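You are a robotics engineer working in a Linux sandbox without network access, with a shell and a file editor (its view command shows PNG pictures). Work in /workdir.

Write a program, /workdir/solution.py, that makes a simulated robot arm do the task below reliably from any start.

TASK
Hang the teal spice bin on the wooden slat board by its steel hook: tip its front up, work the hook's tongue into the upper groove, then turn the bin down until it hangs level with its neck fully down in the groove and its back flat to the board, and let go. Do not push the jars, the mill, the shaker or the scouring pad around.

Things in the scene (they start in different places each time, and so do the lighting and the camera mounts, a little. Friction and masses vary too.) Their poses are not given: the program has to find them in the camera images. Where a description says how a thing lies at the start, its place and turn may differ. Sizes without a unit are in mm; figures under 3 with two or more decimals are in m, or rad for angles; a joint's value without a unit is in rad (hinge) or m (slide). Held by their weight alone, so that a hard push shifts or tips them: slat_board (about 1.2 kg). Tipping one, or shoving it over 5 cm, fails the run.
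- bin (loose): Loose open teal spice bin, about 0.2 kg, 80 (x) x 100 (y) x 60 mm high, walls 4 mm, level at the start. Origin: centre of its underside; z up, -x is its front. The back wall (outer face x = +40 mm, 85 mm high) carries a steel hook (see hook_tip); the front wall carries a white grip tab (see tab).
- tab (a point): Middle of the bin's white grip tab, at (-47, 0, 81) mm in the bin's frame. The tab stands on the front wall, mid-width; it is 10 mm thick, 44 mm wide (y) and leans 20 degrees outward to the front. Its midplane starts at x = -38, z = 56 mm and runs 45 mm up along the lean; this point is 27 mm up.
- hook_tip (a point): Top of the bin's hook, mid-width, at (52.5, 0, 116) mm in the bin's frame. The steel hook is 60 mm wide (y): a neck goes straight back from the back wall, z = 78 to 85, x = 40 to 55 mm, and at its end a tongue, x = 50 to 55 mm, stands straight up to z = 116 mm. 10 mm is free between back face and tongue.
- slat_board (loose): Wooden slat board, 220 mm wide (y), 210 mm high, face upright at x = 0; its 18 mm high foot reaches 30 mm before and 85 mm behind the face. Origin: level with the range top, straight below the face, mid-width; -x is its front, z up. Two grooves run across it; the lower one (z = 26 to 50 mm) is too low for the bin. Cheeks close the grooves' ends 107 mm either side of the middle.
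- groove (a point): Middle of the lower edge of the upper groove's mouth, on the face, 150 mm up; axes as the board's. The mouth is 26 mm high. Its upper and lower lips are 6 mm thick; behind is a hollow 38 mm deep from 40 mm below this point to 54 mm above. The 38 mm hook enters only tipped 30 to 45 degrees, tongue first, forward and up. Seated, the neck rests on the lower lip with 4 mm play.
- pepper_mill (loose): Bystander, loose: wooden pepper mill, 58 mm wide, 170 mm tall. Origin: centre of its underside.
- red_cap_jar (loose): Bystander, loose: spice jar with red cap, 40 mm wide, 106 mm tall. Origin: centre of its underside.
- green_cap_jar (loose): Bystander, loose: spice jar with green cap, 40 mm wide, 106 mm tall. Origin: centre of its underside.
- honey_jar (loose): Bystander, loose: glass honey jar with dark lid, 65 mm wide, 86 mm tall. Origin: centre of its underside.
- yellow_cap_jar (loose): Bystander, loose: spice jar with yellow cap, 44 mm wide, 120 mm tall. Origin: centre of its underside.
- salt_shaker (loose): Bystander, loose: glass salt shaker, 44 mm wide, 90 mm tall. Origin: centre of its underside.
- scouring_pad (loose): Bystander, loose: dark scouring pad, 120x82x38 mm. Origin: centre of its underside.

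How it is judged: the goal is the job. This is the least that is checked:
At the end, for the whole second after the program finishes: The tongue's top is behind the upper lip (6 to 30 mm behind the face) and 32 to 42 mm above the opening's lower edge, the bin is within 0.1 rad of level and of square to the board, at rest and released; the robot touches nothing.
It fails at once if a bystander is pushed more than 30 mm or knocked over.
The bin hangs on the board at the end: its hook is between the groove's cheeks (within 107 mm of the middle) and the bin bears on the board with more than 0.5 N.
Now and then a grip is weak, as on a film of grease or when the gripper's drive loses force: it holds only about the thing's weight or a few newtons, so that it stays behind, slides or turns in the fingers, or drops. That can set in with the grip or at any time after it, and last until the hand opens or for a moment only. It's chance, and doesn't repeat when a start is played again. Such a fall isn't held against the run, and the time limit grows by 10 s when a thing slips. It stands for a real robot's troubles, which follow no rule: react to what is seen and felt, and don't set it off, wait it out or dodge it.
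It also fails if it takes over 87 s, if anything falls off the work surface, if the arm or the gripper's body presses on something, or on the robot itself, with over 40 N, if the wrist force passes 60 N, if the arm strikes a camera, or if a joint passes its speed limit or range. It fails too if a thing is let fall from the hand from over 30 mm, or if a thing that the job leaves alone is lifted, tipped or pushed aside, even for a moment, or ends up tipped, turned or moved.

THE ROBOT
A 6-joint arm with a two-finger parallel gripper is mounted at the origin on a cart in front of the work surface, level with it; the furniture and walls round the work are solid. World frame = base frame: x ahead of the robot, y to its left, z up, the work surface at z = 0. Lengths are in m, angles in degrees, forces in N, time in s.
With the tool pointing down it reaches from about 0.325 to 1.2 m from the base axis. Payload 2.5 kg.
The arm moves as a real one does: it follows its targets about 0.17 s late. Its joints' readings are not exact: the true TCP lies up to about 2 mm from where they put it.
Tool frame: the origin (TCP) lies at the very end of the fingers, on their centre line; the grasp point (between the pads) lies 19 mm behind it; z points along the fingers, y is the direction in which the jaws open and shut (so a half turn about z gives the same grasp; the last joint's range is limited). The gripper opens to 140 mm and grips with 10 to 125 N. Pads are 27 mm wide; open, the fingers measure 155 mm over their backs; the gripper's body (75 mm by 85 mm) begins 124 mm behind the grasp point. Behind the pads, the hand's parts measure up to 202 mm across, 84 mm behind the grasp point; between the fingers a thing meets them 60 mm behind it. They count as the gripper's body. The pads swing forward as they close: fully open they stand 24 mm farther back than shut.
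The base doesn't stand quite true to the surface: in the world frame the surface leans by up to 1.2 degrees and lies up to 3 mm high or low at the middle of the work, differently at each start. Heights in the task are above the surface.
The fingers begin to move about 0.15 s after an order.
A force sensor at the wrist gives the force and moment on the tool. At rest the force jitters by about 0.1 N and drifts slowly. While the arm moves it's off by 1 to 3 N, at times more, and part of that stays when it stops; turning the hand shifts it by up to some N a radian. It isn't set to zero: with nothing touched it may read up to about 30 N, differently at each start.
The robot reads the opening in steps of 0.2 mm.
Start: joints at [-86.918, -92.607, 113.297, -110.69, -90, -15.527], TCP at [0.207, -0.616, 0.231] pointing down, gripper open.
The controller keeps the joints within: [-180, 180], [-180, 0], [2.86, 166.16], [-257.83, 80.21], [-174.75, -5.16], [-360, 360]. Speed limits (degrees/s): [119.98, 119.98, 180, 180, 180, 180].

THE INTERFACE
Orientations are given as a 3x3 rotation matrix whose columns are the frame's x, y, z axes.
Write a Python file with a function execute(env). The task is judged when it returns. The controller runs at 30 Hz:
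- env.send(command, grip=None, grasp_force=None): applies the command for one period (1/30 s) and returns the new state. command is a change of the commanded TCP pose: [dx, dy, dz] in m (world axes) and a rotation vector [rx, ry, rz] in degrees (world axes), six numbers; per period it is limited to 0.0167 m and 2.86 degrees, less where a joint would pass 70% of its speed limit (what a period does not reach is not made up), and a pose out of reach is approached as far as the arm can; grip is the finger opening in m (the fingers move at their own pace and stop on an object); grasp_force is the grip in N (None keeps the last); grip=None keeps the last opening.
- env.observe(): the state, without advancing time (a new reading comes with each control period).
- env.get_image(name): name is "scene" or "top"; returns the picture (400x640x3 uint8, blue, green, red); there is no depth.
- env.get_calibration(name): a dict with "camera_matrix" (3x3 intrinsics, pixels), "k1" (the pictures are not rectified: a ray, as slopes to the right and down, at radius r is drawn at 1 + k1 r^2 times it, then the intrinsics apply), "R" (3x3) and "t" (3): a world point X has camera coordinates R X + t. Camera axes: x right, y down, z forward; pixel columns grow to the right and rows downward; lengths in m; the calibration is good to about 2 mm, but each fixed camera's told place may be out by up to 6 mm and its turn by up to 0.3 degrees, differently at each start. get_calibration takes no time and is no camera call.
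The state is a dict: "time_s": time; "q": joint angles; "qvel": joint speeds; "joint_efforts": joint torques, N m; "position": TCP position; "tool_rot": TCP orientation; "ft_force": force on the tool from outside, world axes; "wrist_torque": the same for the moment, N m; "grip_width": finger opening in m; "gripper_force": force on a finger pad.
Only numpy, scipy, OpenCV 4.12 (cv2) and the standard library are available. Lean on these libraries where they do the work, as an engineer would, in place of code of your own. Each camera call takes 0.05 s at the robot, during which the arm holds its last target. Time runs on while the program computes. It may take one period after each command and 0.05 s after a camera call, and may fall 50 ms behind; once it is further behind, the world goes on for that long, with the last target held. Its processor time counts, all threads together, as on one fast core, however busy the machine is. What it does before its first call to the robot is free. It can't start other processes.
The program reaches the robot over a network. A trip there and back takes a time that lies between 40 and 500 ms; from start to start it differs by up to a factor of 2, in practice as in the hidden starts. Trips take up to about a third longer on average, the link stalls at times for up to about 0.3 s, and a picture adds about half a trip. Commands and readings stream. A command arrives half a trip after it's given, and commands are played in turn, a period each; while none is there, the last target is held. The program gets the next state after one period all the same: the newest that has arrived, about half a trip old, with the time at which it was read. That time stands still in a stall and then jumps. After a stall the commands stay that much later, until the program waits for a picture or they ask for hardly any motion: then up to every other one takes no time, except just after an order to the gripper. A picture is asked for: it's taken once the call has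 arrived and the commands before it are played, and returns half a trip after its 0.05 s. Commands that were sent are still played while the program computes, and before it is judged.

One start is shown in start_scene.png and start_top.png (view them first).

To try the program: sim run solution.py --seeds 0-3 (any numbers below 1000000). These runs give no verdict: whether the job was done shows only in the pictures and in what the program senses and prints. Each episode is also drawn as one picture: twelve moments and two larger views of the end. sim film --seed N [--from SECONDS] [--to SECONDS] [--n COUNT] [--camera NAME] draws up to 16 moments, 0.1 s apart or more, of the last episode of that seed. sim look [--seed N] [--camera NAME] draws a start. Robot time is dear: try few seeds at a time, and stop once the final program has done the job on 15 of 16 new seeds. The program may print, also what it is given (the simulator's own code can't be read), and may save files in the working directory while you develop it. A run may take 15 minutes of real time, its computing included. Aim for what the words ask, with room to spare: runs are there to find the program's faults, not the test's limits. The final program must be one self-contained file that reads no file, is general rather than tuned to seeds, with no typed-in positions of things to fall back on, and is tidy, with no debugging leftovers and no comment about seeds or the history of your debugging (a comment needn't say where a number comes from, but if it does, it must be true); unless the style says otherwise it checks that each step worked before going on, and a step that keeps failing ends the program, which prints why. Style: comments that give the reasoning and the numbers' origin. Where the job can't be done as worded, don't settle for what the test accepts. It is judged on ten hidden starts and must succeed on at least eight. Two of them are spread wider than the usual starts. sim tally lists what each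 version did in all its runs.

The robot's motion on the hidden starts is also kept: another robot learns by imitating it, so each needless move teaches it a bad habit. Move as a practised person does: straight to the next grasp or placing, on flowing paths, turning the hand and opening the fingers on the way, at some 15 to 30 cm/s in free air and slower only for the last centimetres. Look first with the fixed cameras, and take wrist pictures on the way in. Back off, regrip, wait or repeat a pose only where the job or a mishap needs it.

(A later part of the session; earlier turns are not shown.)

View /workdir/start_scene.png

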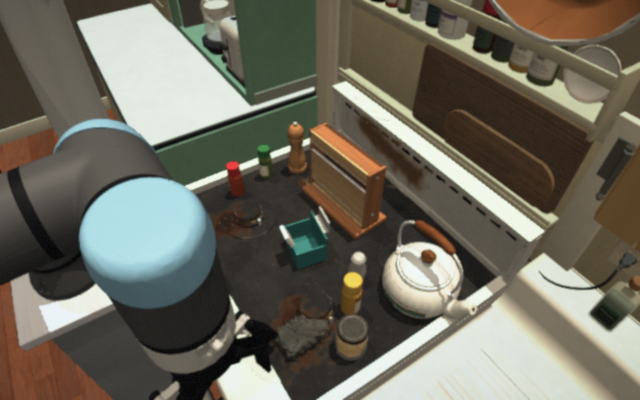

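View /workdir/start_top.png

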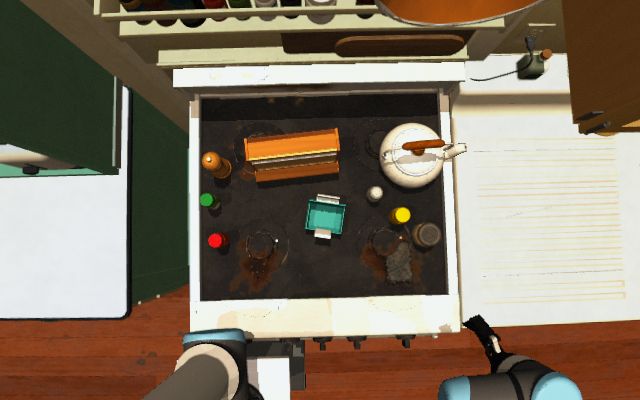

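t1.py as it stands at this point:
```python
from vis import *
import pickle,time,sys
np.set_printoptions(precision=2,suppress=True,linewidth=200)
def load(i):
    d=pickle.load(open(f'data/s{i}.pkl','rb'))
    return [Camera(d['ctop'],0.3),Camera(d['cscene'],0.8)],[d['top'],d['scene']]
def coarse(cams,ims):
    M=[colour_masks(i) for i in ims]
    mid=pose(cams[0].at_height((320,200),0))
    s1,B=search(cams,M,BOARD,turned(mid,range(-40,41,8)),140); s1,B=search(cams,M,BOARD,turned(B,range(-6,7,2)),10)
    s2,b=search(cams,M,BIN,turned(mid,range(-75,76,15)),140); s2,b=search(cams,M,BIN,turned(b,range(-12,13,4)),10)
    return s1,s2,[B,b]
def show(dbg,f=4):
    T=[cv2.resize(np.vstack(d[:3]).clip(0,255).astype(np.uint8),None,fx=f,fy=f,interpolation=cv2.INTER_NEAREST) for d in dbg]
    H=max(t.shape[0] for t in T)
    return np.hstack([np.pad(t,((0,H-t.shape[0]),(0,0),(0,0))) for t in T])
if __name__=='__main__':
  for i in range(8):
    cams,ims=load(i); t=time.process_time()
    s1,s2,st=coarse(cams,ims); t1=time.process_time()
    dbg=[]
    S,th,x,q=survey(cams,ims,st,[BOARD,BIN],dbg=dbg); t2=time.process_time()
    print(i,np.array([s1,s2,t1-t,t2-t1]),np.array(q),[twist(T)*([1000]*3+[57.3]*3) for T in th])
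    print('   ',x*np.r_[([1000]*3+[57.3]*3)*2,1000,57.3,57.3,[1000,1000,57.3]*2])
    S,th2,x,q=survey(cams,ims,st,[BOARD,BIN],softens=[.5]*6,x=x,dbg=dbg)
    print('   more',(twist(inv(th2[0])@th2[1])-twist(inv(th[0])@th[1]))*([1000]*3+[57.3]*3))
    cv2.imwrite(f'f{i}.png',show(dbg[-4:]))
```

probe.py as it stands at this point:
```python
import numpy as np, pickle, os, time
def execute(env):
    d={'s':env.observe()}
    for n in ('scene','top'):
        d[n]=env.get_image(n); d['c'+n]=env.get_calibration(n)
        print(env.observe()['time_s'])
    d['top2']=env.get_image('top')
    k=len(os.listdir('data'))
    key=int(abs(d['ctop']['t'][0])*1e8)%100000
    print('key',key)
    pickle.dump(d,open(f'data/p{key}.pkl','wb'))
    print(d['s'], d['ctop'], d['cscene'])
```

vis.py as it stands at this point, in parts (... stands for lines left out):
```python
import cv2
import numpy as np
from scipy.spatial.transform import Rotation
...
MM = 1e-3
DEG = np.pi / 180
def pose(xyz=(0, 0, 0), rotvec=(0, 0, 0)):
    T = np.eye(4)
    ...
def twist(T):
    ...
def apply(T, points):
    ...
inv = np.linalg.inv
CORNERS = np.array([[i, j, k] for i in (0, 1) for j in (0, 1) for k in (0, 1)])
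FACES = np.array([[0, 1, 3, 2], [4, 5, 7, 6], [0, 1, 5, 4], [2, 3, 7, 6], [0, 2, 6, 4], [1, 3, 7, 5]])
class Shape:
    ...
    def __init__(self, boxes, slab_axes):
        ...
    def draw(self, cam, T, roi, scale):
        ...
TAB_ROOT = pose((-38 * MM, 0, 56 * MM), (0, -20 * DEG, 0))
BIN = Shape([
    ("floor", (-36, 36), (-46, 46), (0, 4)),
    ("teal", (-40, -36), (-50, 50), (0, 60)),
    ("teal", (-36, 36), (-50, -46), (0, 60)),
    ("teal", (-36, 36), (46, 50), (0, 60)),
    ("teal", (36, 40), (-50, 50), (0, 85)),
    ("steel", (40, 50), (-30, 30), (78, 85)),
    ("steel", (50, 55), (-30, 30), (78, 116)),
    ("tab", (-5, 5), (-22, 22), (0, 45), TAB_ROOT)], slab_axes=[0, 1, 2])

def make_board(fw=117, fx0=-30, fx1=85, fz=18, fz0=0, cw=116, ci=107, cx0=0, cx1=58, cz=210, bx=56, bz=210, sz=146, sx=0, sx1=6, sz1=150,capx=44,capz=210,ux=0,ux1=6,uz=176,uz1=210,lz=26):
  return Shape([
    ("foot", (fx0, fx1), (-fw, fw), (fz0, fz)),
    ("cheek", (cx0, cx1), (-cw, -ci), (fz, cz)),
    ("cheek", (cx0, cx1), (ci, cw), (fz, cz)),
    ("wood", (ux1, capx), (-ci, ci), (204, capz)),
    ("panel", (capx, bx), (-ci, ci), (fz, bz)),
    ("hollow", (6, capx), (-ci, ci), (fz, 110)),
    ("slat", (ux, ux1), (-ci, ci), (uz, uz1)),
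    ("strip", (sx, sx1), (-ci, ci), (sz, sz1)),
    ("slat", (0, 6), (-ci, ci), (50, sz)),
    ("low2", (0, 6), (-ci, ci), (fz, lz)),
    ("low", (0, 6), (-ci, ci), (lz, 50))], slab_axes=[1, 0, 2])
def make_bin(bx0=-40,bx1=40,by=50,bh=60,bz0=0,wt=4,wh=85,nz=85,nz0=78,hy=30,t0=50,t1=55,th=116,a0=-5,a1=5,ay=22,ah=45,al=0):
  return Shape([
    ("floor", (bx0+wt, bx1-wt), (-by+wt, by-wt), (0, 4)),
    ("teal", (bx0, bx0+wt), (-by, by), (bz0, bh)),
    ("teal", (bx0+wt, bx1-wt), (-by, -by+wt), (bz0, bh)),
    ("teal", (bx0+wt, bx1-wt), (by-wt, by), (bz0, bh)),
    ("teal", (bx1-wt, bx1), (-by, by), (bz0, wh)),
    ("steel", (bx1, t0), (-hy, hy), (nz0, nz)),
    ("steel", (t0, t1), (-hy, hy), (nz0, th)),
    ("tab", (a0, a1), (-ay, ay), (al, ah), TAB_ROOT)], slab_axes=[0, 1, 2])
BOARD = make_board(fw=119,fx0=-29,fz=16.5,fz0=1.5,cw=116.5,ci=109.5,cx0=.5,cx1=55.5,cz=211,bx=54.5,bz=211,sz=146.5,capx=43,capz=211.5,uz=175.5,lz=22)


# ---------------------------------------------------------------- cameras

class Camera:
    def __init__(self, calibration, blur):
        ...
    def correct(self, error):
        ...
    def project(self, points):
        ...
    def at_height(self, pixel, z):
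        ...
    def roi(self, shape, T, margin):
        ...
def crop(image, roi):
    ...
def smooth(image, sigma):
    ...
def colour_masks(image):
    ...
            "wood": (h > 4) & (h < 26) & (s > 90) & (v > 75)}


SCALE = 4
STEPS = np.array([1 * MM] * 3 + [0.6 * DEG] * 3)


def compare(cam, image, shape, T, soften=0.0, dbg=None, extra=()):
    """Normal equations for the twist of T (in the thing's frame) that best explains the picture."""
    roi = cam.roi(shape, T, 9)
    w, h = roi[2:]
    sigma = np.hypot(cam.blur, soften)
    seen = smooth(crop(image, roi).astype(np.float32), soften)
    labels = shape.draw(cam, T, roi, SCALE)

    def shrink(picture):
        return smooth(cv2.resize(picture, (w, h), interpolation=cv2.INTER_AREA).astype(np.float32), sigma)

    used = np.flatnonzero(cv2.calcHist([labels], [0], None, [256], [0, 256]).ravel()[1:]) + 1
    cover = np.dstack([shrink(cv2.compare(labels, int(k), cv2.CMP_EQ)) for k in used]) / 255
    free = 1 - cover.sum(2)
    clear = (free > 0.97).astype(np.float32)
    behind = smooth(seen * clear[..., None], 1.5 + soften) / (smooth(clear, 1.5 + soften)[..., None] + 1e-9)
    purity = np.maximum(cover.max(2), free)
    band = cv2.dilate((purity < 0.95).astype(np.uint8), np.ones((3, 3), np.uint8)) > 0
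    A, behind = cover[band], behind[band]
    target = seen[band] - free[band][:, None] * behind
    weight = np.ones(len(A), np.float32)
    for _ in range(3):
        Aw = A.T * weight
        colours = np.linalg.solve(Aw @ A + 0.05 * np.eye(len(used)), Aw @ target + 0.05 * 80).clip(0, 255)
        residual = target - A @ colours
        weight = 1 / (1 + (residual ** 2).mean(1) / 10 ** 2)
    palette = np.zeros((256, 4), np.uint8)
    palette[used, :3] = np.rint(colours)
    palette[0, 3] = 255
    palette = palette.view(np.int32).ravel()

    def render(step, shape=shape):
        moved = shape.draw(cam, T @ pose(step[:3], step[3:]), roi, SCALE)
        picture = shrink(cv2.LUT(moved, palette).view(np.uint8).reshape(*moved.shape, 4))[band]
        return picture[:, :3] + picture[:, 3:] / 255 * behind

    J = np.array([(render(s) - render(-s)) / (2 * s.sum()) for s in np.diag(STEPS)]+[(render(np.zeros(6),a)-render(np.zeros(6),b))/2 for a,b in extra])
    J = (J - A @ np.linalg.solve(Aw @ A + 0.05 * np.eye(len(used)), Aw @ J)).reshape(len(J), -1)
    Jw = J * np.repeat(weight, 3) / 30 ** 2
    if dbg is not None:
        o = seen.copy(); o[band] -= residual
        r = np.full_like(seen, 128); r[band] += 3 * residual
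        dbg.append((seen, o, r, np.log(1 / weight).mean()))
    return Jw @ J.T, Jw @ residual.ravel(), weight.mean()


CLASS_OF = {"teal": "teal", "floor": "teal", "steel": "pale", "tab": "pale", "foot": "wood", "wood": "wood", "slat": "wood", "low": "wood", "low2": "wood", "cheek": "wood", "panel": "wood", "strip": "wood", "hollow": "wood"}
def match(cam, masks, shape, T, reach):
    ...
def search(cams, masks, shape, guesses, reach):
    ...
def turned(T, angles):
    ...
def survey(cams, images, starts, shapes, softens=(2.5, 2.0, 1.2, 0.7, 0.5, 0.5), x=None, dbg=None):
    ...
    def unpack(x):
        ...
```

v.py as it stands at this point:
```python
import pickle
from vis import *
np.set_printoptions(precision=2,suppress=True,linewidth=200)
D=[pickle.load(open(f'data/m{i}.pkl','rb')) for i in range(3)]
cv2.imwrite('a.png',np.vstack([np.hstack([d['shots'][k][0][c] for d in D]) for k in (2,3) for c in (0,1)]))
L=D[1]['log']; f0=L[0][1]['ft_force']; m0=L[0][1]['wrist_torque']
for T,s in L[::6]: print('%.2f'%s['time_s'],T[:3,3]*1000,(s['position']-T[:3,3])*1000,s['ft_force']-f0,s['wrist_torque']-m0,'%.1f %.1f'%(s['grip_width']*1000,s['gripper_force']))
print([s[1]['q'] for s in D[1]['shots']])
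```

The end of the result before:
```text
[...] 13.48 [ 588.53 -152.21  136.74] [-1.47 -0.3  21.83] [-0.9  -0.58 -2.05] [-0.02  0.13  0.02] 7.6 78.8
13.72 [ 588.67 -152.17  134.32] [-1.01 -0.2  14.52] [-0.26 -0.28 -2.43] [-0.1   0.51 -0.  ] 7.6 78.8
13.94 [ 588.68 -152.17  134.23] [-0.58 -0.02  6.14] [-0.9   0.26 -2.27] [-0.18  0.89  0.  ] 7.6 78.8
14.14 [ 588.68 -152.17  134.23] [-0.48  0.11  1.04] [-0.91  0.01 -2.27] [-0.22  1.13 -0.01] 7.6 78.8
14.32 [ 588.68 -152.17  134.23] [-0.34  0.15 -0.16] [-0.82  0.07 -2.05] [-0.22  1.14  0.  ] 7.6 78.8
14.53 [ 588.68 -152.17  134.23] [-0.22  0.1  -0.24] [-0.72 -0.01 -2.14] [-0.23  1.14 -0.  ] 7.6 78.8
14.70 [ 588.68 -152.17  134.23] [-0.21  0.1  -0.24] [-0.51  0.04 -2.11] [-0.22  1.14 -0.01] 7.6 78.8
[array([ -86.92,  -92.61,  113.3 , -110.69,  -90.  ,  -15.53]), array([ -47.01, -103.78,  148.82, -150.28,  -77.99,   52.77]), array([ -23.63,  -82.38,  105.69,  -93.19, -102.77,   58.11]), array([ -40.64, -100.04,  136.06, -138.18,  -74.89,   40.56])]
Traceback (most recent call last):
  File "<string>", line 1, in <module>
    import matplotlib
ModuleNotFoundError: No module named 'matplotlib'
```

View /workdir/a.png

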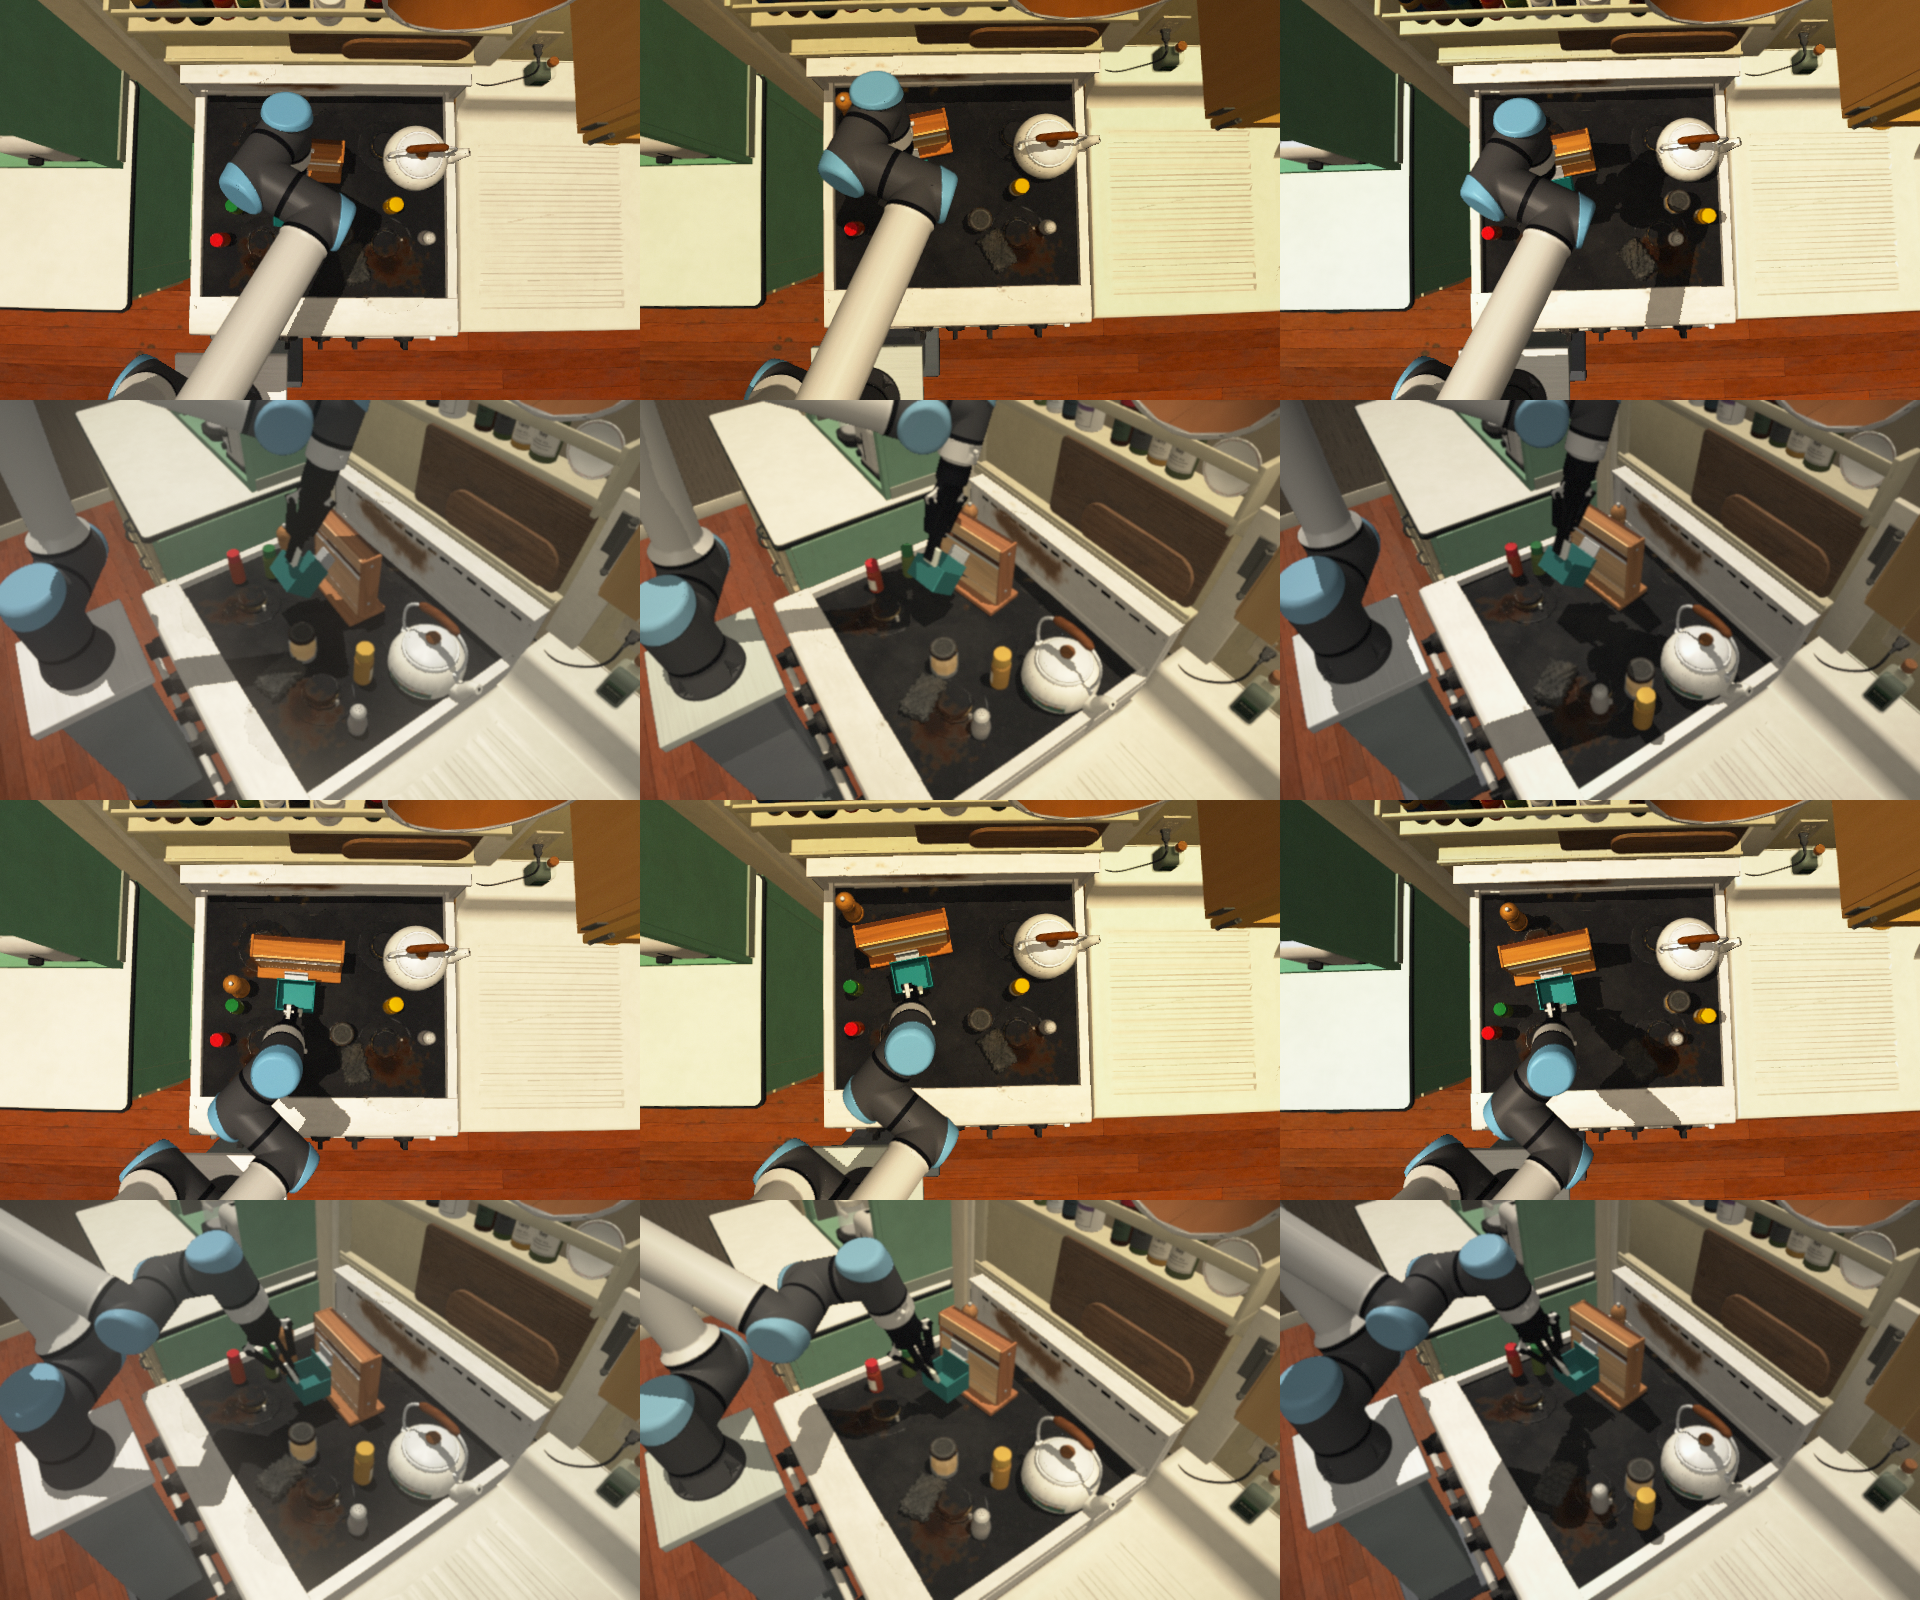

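```bash
cd /workdir; python3 - <<'E'
s=open('vis.py').read()
s=s.replace("dbg=None, extra=()):","dbg=None, extra=(), hand=None):")
s=s.replace("    A, behind = cover[band]","""    if hand is not None:
        band &= smooth((HAND.draw(cam, hand, roi, 1) > 0).astype(np.float32), sigma) < 0.1
    A, behind = cover[band]""")
s=s.replace("def make_board","""HAND = Shape([("hand", (-15, 15), (-17, 17), (-70, 1)), ("hand", (-20, 20), (-35, 35), (-110, -60)), ("hand", (-38, 38), (-65, 65), (-240, -110))], [0, 1, 2])
GRASP = TAB_ROOT @ np.array([[0,-1,0,0],[-1,0,0,0],[0,0,-1,8*MM],[0,0,0,1]])
HEEL = pose((55*MM,0,78*MM))
def make_board""")
s=s.replace("BOARD = make_board(","BIN=make_bin(bx0=-39.5,bx1=39.3,by=49.5,wt=3.2,bz0=.4,nz0=78.4,hy=29.6,t0=50.2,t1=54.6,th=115.7,a0=-4.5,a1=4.7,ay=21.5,ah=44.7,al=2)\nBOARD = make_board(")
open('vis.py','w').write(s)
E
cat > t3.py <<'E'
from t1 import *
U=np.array([1000]*3+[57.3]*3)
def tcp(s):
    T=np.eye(4); T[:3,:3]=s['tool_rot']; T[:3,3]=s['position']; return T
rows=[]
for i in range(3):
    d=pickle.load(open(f'data/m{i}.pkl','rb')); cams=[Camera(d['cal'][0],.3),Camera(d['cal'][1],.8)]
    ims=d['shots'][0][0]
    S,(B,b),x,q=survey(cams,ims,coarse(cams,ims)[2],[BOARD,BIN])
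    print('first',twist(inv(tcp(d['shots'][1][1])@inv(GRASP)@HEEL)@b@HEEL)*U)
    out=[]
    for k,use in ((1,(0,1)),(1,(0,)),(1,(1,)),(2,(1,)),(3,(0,1)),(3,(0,)),(3,(1,))):
        ims,s=d['shots'][k]; G=tcp(s); T0=G@inv(GRASP); T=T0
        P=np.diag(np.array([4*MM]*3+[1*DEG]*3)**-2.)
        for so in (2.5,2,1.2,.7,.5,.5,.5):
            dbg=[]
            r=[compare(cams[c],ims[c],BIN,T,so,dbg,hand=T@GRASP) for c in use]
            H=P+sum(a[0] for a in r)
            st=np.linalg.solve(H,sum(a[1] for a in r)-P@twist(inv(T0)@T)); T=T@pose(st[:3],st[3:])
        print(i,k,use,twist(inv(T0@HEEL)@T@HEEL)*U,np.sqrt(np.diag(inv(H)))*U,np.array([a[2] for a in r]))
        if len(use)==2 or k==2: out+=dbg
    cv2.imwrite(f'g{i}.png',show(out,5))
E
python3 t3.py
```

View /workdir/g0.png

```text
first [-1.2  -2.21  1.17 -0.07  0.16 -0.05]
0 1 (0, 1) [-0.72 -2.84  1.46 -0.86  0.45 -0.29] [0.21 0.23 0.24 0.19 0.13 0.13] [0.64 0.85]
0 1 (0,) [-0.58 -2.6  -1.63 -1.24  0.42 -0.24] [0.24 0.27 0.85 0.23 0.14 0.14] [0.64]
0 1 (1,) [-0.64 -2.56  1.53  0.26  0.35  0.1 ] [0.4  0.64 0.65 0.37 0.28 0.28] [0.86]
0 2 (1,) [-1.69 -1.65  4.79 -1.   -1.6  -0.34] [1.26 1.33 0.73 0.47 0.49 0.44] [0.65]
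0 3 (0, 1) [-0.04 -2.49  0.53 -0.93  0.45 -0.4 ] [0.17 0.24 0.25 0.21 0.12 0.14] [0.64 0.84]
0 3 (0,) [ 0.15 -2.4   0.88 -1.68  0.44 -0.46] [0.19 0.3  0.7  0.27 0.12 0.15] [0.63]
0 3 (1,) [-1.62 -3.86  2.96 -0.09  0.07 -0.01] [0.52 0.58 0.66 0.32 0.3  0.33] [0.85]
first [ 0.16  0.53 -0.61  0.03  0.07 -0.07]
1 1 (0, 1) [-1.4   0.39 -0.57  0.66  0.78  0.53] [0.33 0.33 0.38 0.25 0.19 0.18] [0.66 0.78]
1 1 (0,) [-1.92  0.43 -4.61  0.22  1.2  -0.08] [0.5  0.42 1.24 0.34 0.28 0.21] [0.67]
1 1 (1,) [-1.23 -0.37 -0.01  0.29  1.26  0.94] [0.51 0.93 0.97 0.34 0.32 0.26] [0.81]
1 2 (1,) [ 4.92  1.57  2.27  1.32 -0.84  0.45] [1.32 0.88 0.42 0.33 0.27 0.48] [0.73]
1 3 (0, 1) [0.22 1.04 0.18 0.67 0.51 0.57] [0.29 0.3  0.25 0.26 0.18 0.17] [0.67 0.83]
1 3 (0,) [-0.15  0.84  2.13  0.04  0.41 -0.06] [0.41 0.46 1.1  0.39 0.25 0.2 ] [0.68]
1 3 (1,) [-4.65 -4.23  6.01  0.41  1.28  0.91] [0.62 0.71 0.79 0.37 0.35 0.37] [0.83]
first [-0.48 -0.34 -0.35  0.07  0.08  0.1 ]
2 1 (0, 1) [-3.15 -1.58  0.85 -1.2  -0.48 -0.62] [0.23 0.31 0.31 0.23 0.14 0.12] [0.65 0.66]
2 1 (0,) [-3.09 -1.41 -1.11 -0.5  -0.25 -0.42] [0.31 0.4  0.95 0.3  0.18 0.16] [0.71]
2 1 (1,) [-3.15  0.92 -2.28 -1.04  0.57  0.27] [0.36 0.78 0.87 0.31 0.22 0.22] [0.68]
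2 2 (1,) [-3.9  -5.62  9.84 -0.08 -1.27 -0.72] [0.93 0.76 0.38 0.36 0.3  0.38] [0.8]
2 3 (0, 1) [ 2.08 -1.72  2.37 -0.51  0.23 -0.14] [0.31 0.28 0.28 0.23 0.18 0.16] [0.55 0.78]
2 3 (0,) [ 2.23 -1.58 -0.57 -0.69  0.63 -0.09] [0.36 0.37 1.13 0.31 0.22 0.18] [0.53]
2 3 (1,) [ 2.46 -1.34  2.39  0.02  0.44  0.09] [0.7  0.79 0.81 0.31 0.37 0.34] [0.78]
```

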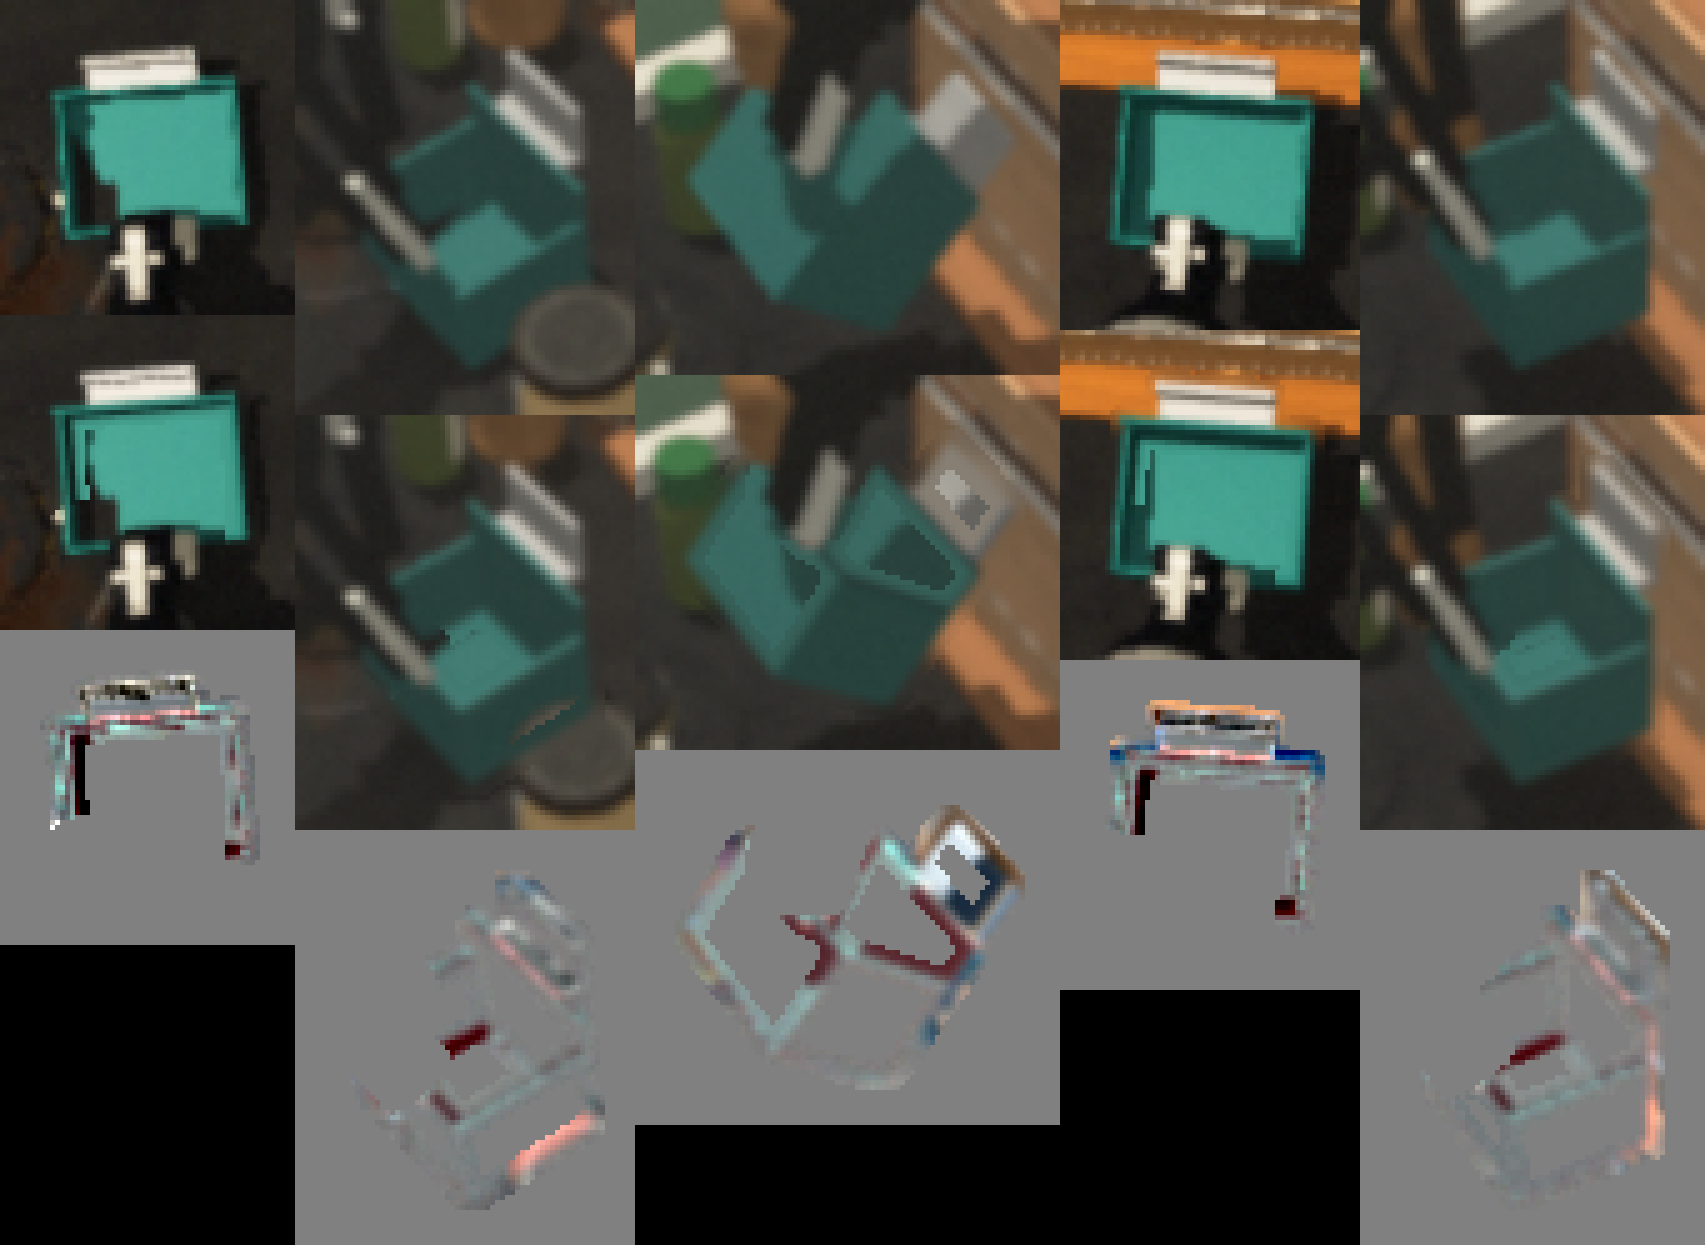

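```bash
cd /workdir; rm -f looks.txt; for s in $(seq 8 37); do sim look --seed $s --camera top | sed 's/picture: //' >> looks.txt; done; python3 - <<'E'
import cv2,numpy as np
T=[]
for i,f in enumerate(open('/workdir/looks.txt').read().split()):
    t=cv2.resize(cv2.imread(f)[80:310,185:465],None,fx=1.15,fy=1.15); cv2.putText(t,str(i+8),(150,30),0,.7,(0,255,255),2); T.append(t)
cv2.imwrite('/workdir/a.png',np.vstack([np.hstack(T[i:i+6]) for i in range(0,30,6)]))
E
```

View /workdir/a.png

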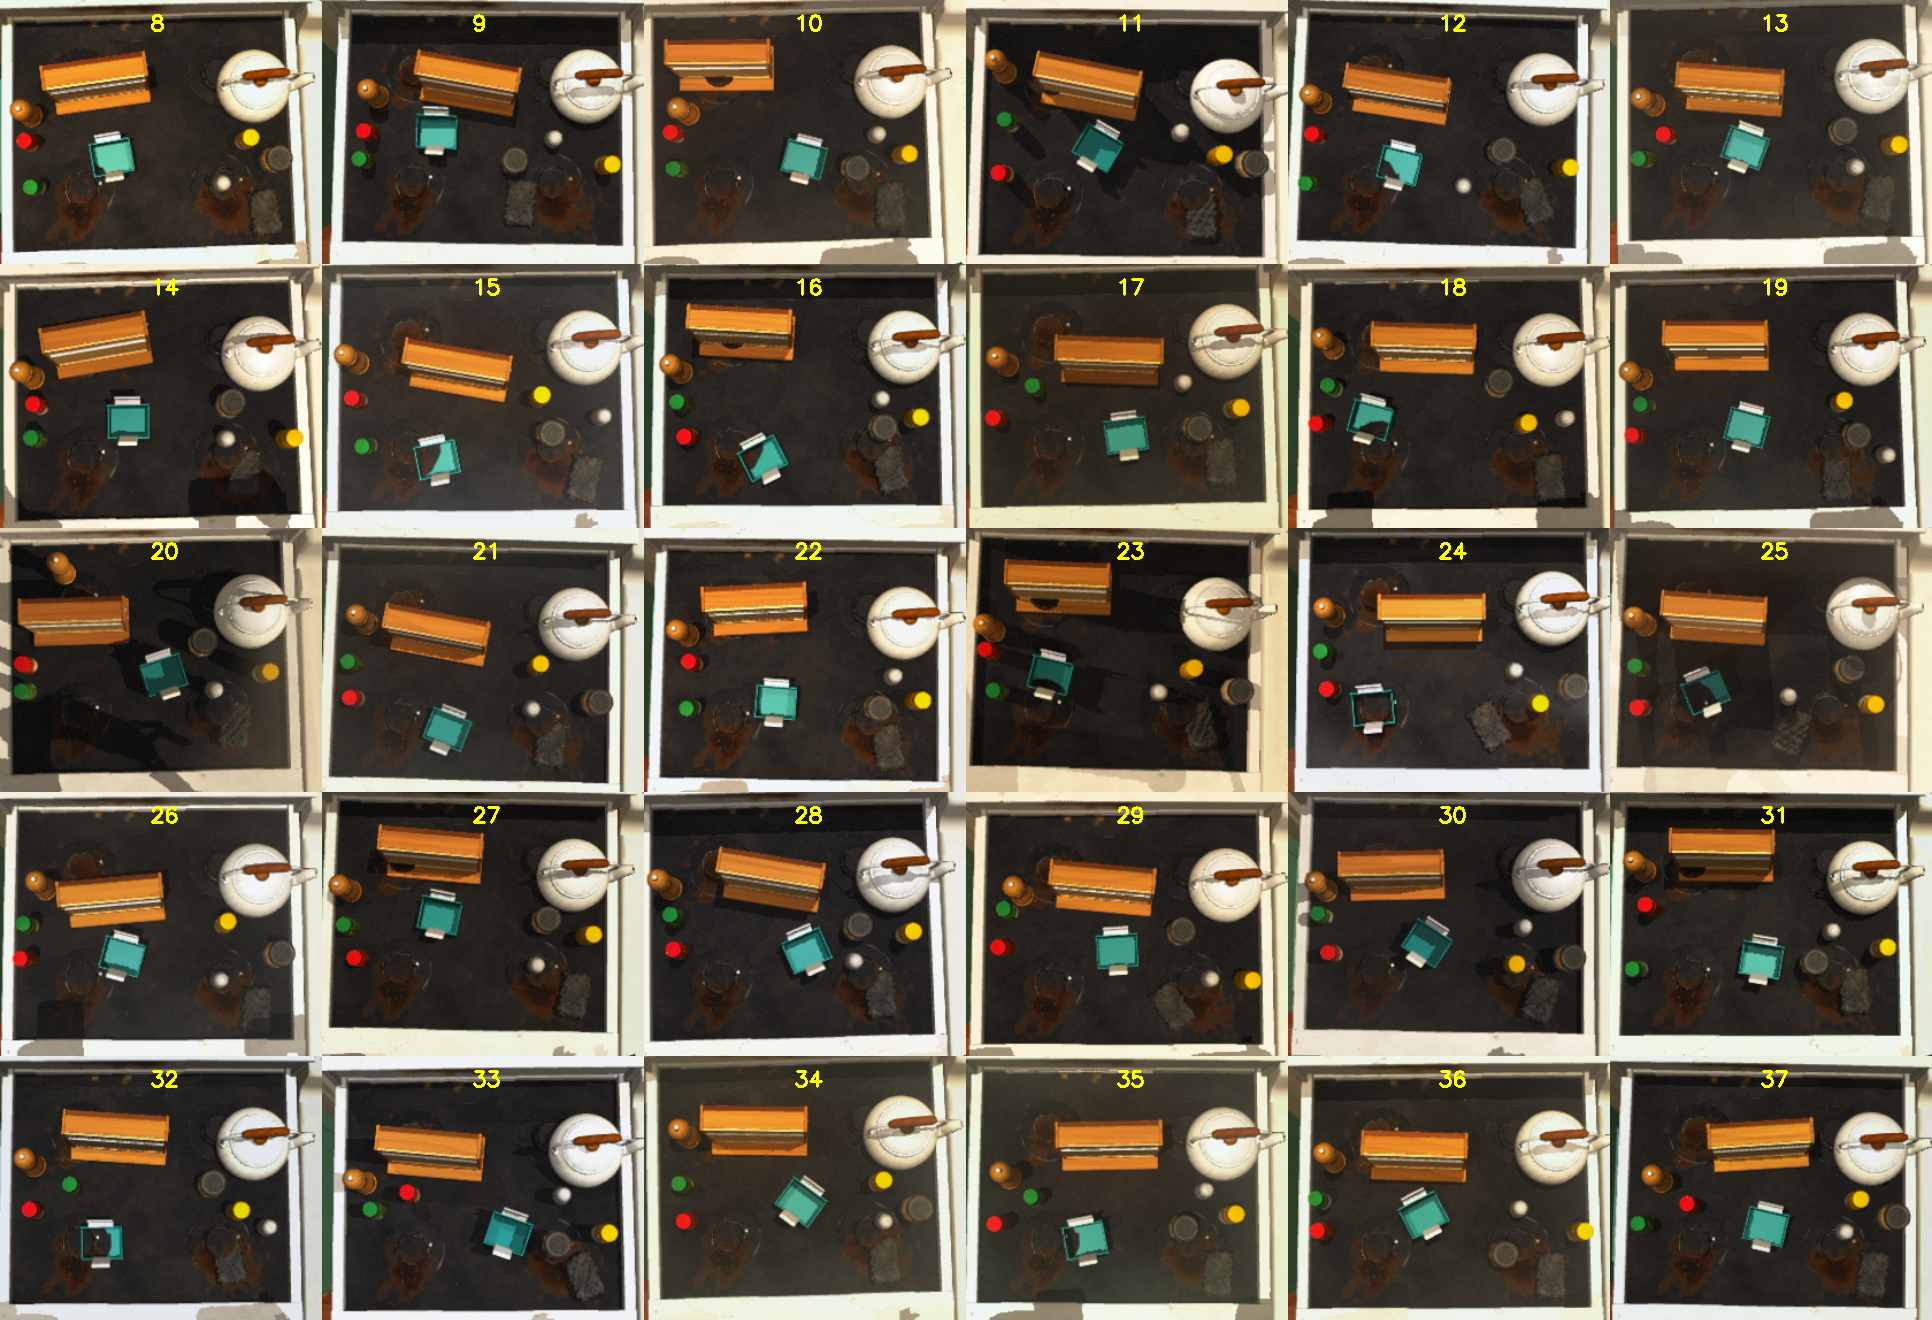

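```bash
cd /workdir; cat > probe.py <<'E'
import pickle
def execute(env):
    d={'s':env.observe()}
    for n in ('scene','top'):
        d[n]=env.get_image(n); d['c'+n]=env.get_calibration(n)
    pickle.dump(d,open('data/new.pkl','wb'))
E
for s in 9 10 16 20 23 24 25 32 33; do sim run probe.py --seeds $s | head -1; mv data/new.pkl data/s$s.pkl; done
cat > v.py <<'E'
import pickle,cv2,numpy as np
D=[pickle.load(open(f'data/s{i}.pkl','rb')) for i in (10,16,20,23,24,25,32,33)]
R=[]
for n,(x0,x1,y0,y1) in (('top',(180,480,70,320)),('scene',(180,480,100,350))):
    T=[cv2.resize(d[n][y0:y1,x0:x1],None,fx=1.6,fy=1.6,interpolation=cv2.INTER_CUBIC) for d in D]
    R+=[np.hstack(T[:4]),np.hstack(T[4:])]
cv2.imwrite('a.png',np.vstack([R[0],R[2],R[1],R[3]]))
E
python3 v.py; ls . data
cat > fk.py <<'E'
import numpy as np,pickle
np.set_printoptions(precision=4,suppress=True)
def fk(q):
    T=np.diag([-1.,-1,1,1])
    for t,d,a,al in zip(np.radians(q),[.1807,0,0,.17415,.11985,.11655],[0,-.6127,-.57155,0,0,0],[np.pi/2,0,0,np.pi/2,-np.pi/2,0]):
        c,s,ca,sa=np.cos(t),np.sin(t),np.cos(al),np.sin(al)
        T=T@np.array([[c,-s*ca,s*sa,a*c],[s,c*ca,-c*sa,a*s],[0,sa,ca,d],[0,0,0,1]])
    return T
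for _,s in pickle.load(open('data/m1.pkl','rb'))['shots']:
    T=fk(s['q']); print(T[:3,:3].T@(s['position']-T[:3,3]),(T[:3,:3].T@s['tool_rot']).ravel())
E
python3 fk.py
```

View /workdir/a.png

```text
seed 9: ran (2.82 s)
seed 10: ran (2.33 s)
seed 16: ran (2.44 s)
seed 20: ran (2.3 s)
seed 23: ran (2.66 s)
seed 24: ran (2.43 s)
seed 25: ran (2.59 s)
seed 32: ran (2.54 s)
seed 33: ran (2.3 s)
.:
a.png
b.png
cs.py
data
e1.py
f0.png
f1.png
f2.png
f3.png
f4.png
f5.png
f6.png
f7.png
g0.png
g1.png
g2.png
looks.txt
m_scene.png
m_top.png
mot1.py
pics
probe.py
start_scene.png
start_top.png
t1.py
t2.py
t3.py
v.py
vis.py

data:
m0.pkl
m1.pkl
m2.pkl
s0.pkl
s1.pkl
s10.pkl
s16.pkl
s2.pkl
s20.pkl
s23.pkl
s24.pkl
s25.pkl
s3.pkl
s32.pkl
s33.pkl
s4.pkl
s5.pkl
s6.pkl
s7.pkl
s9.pkl
[0.     0.0004 0.2431] [ 0.  1. -0. -1.  0. -0.  0.  0.  1.]
[-0.      0.0001  0.2428] [ 0.  1. -0. -1.  0. -0. -0.  0.  1.]
[0.0006 0.0001 0.2433] [ 0.  1. -0. -1.  0.  0.  0.  0.  1.]
[0.     0.0002 0.2429] [ 0.  1. -0. -1.  0. -0. -0.  0.  1.]
```

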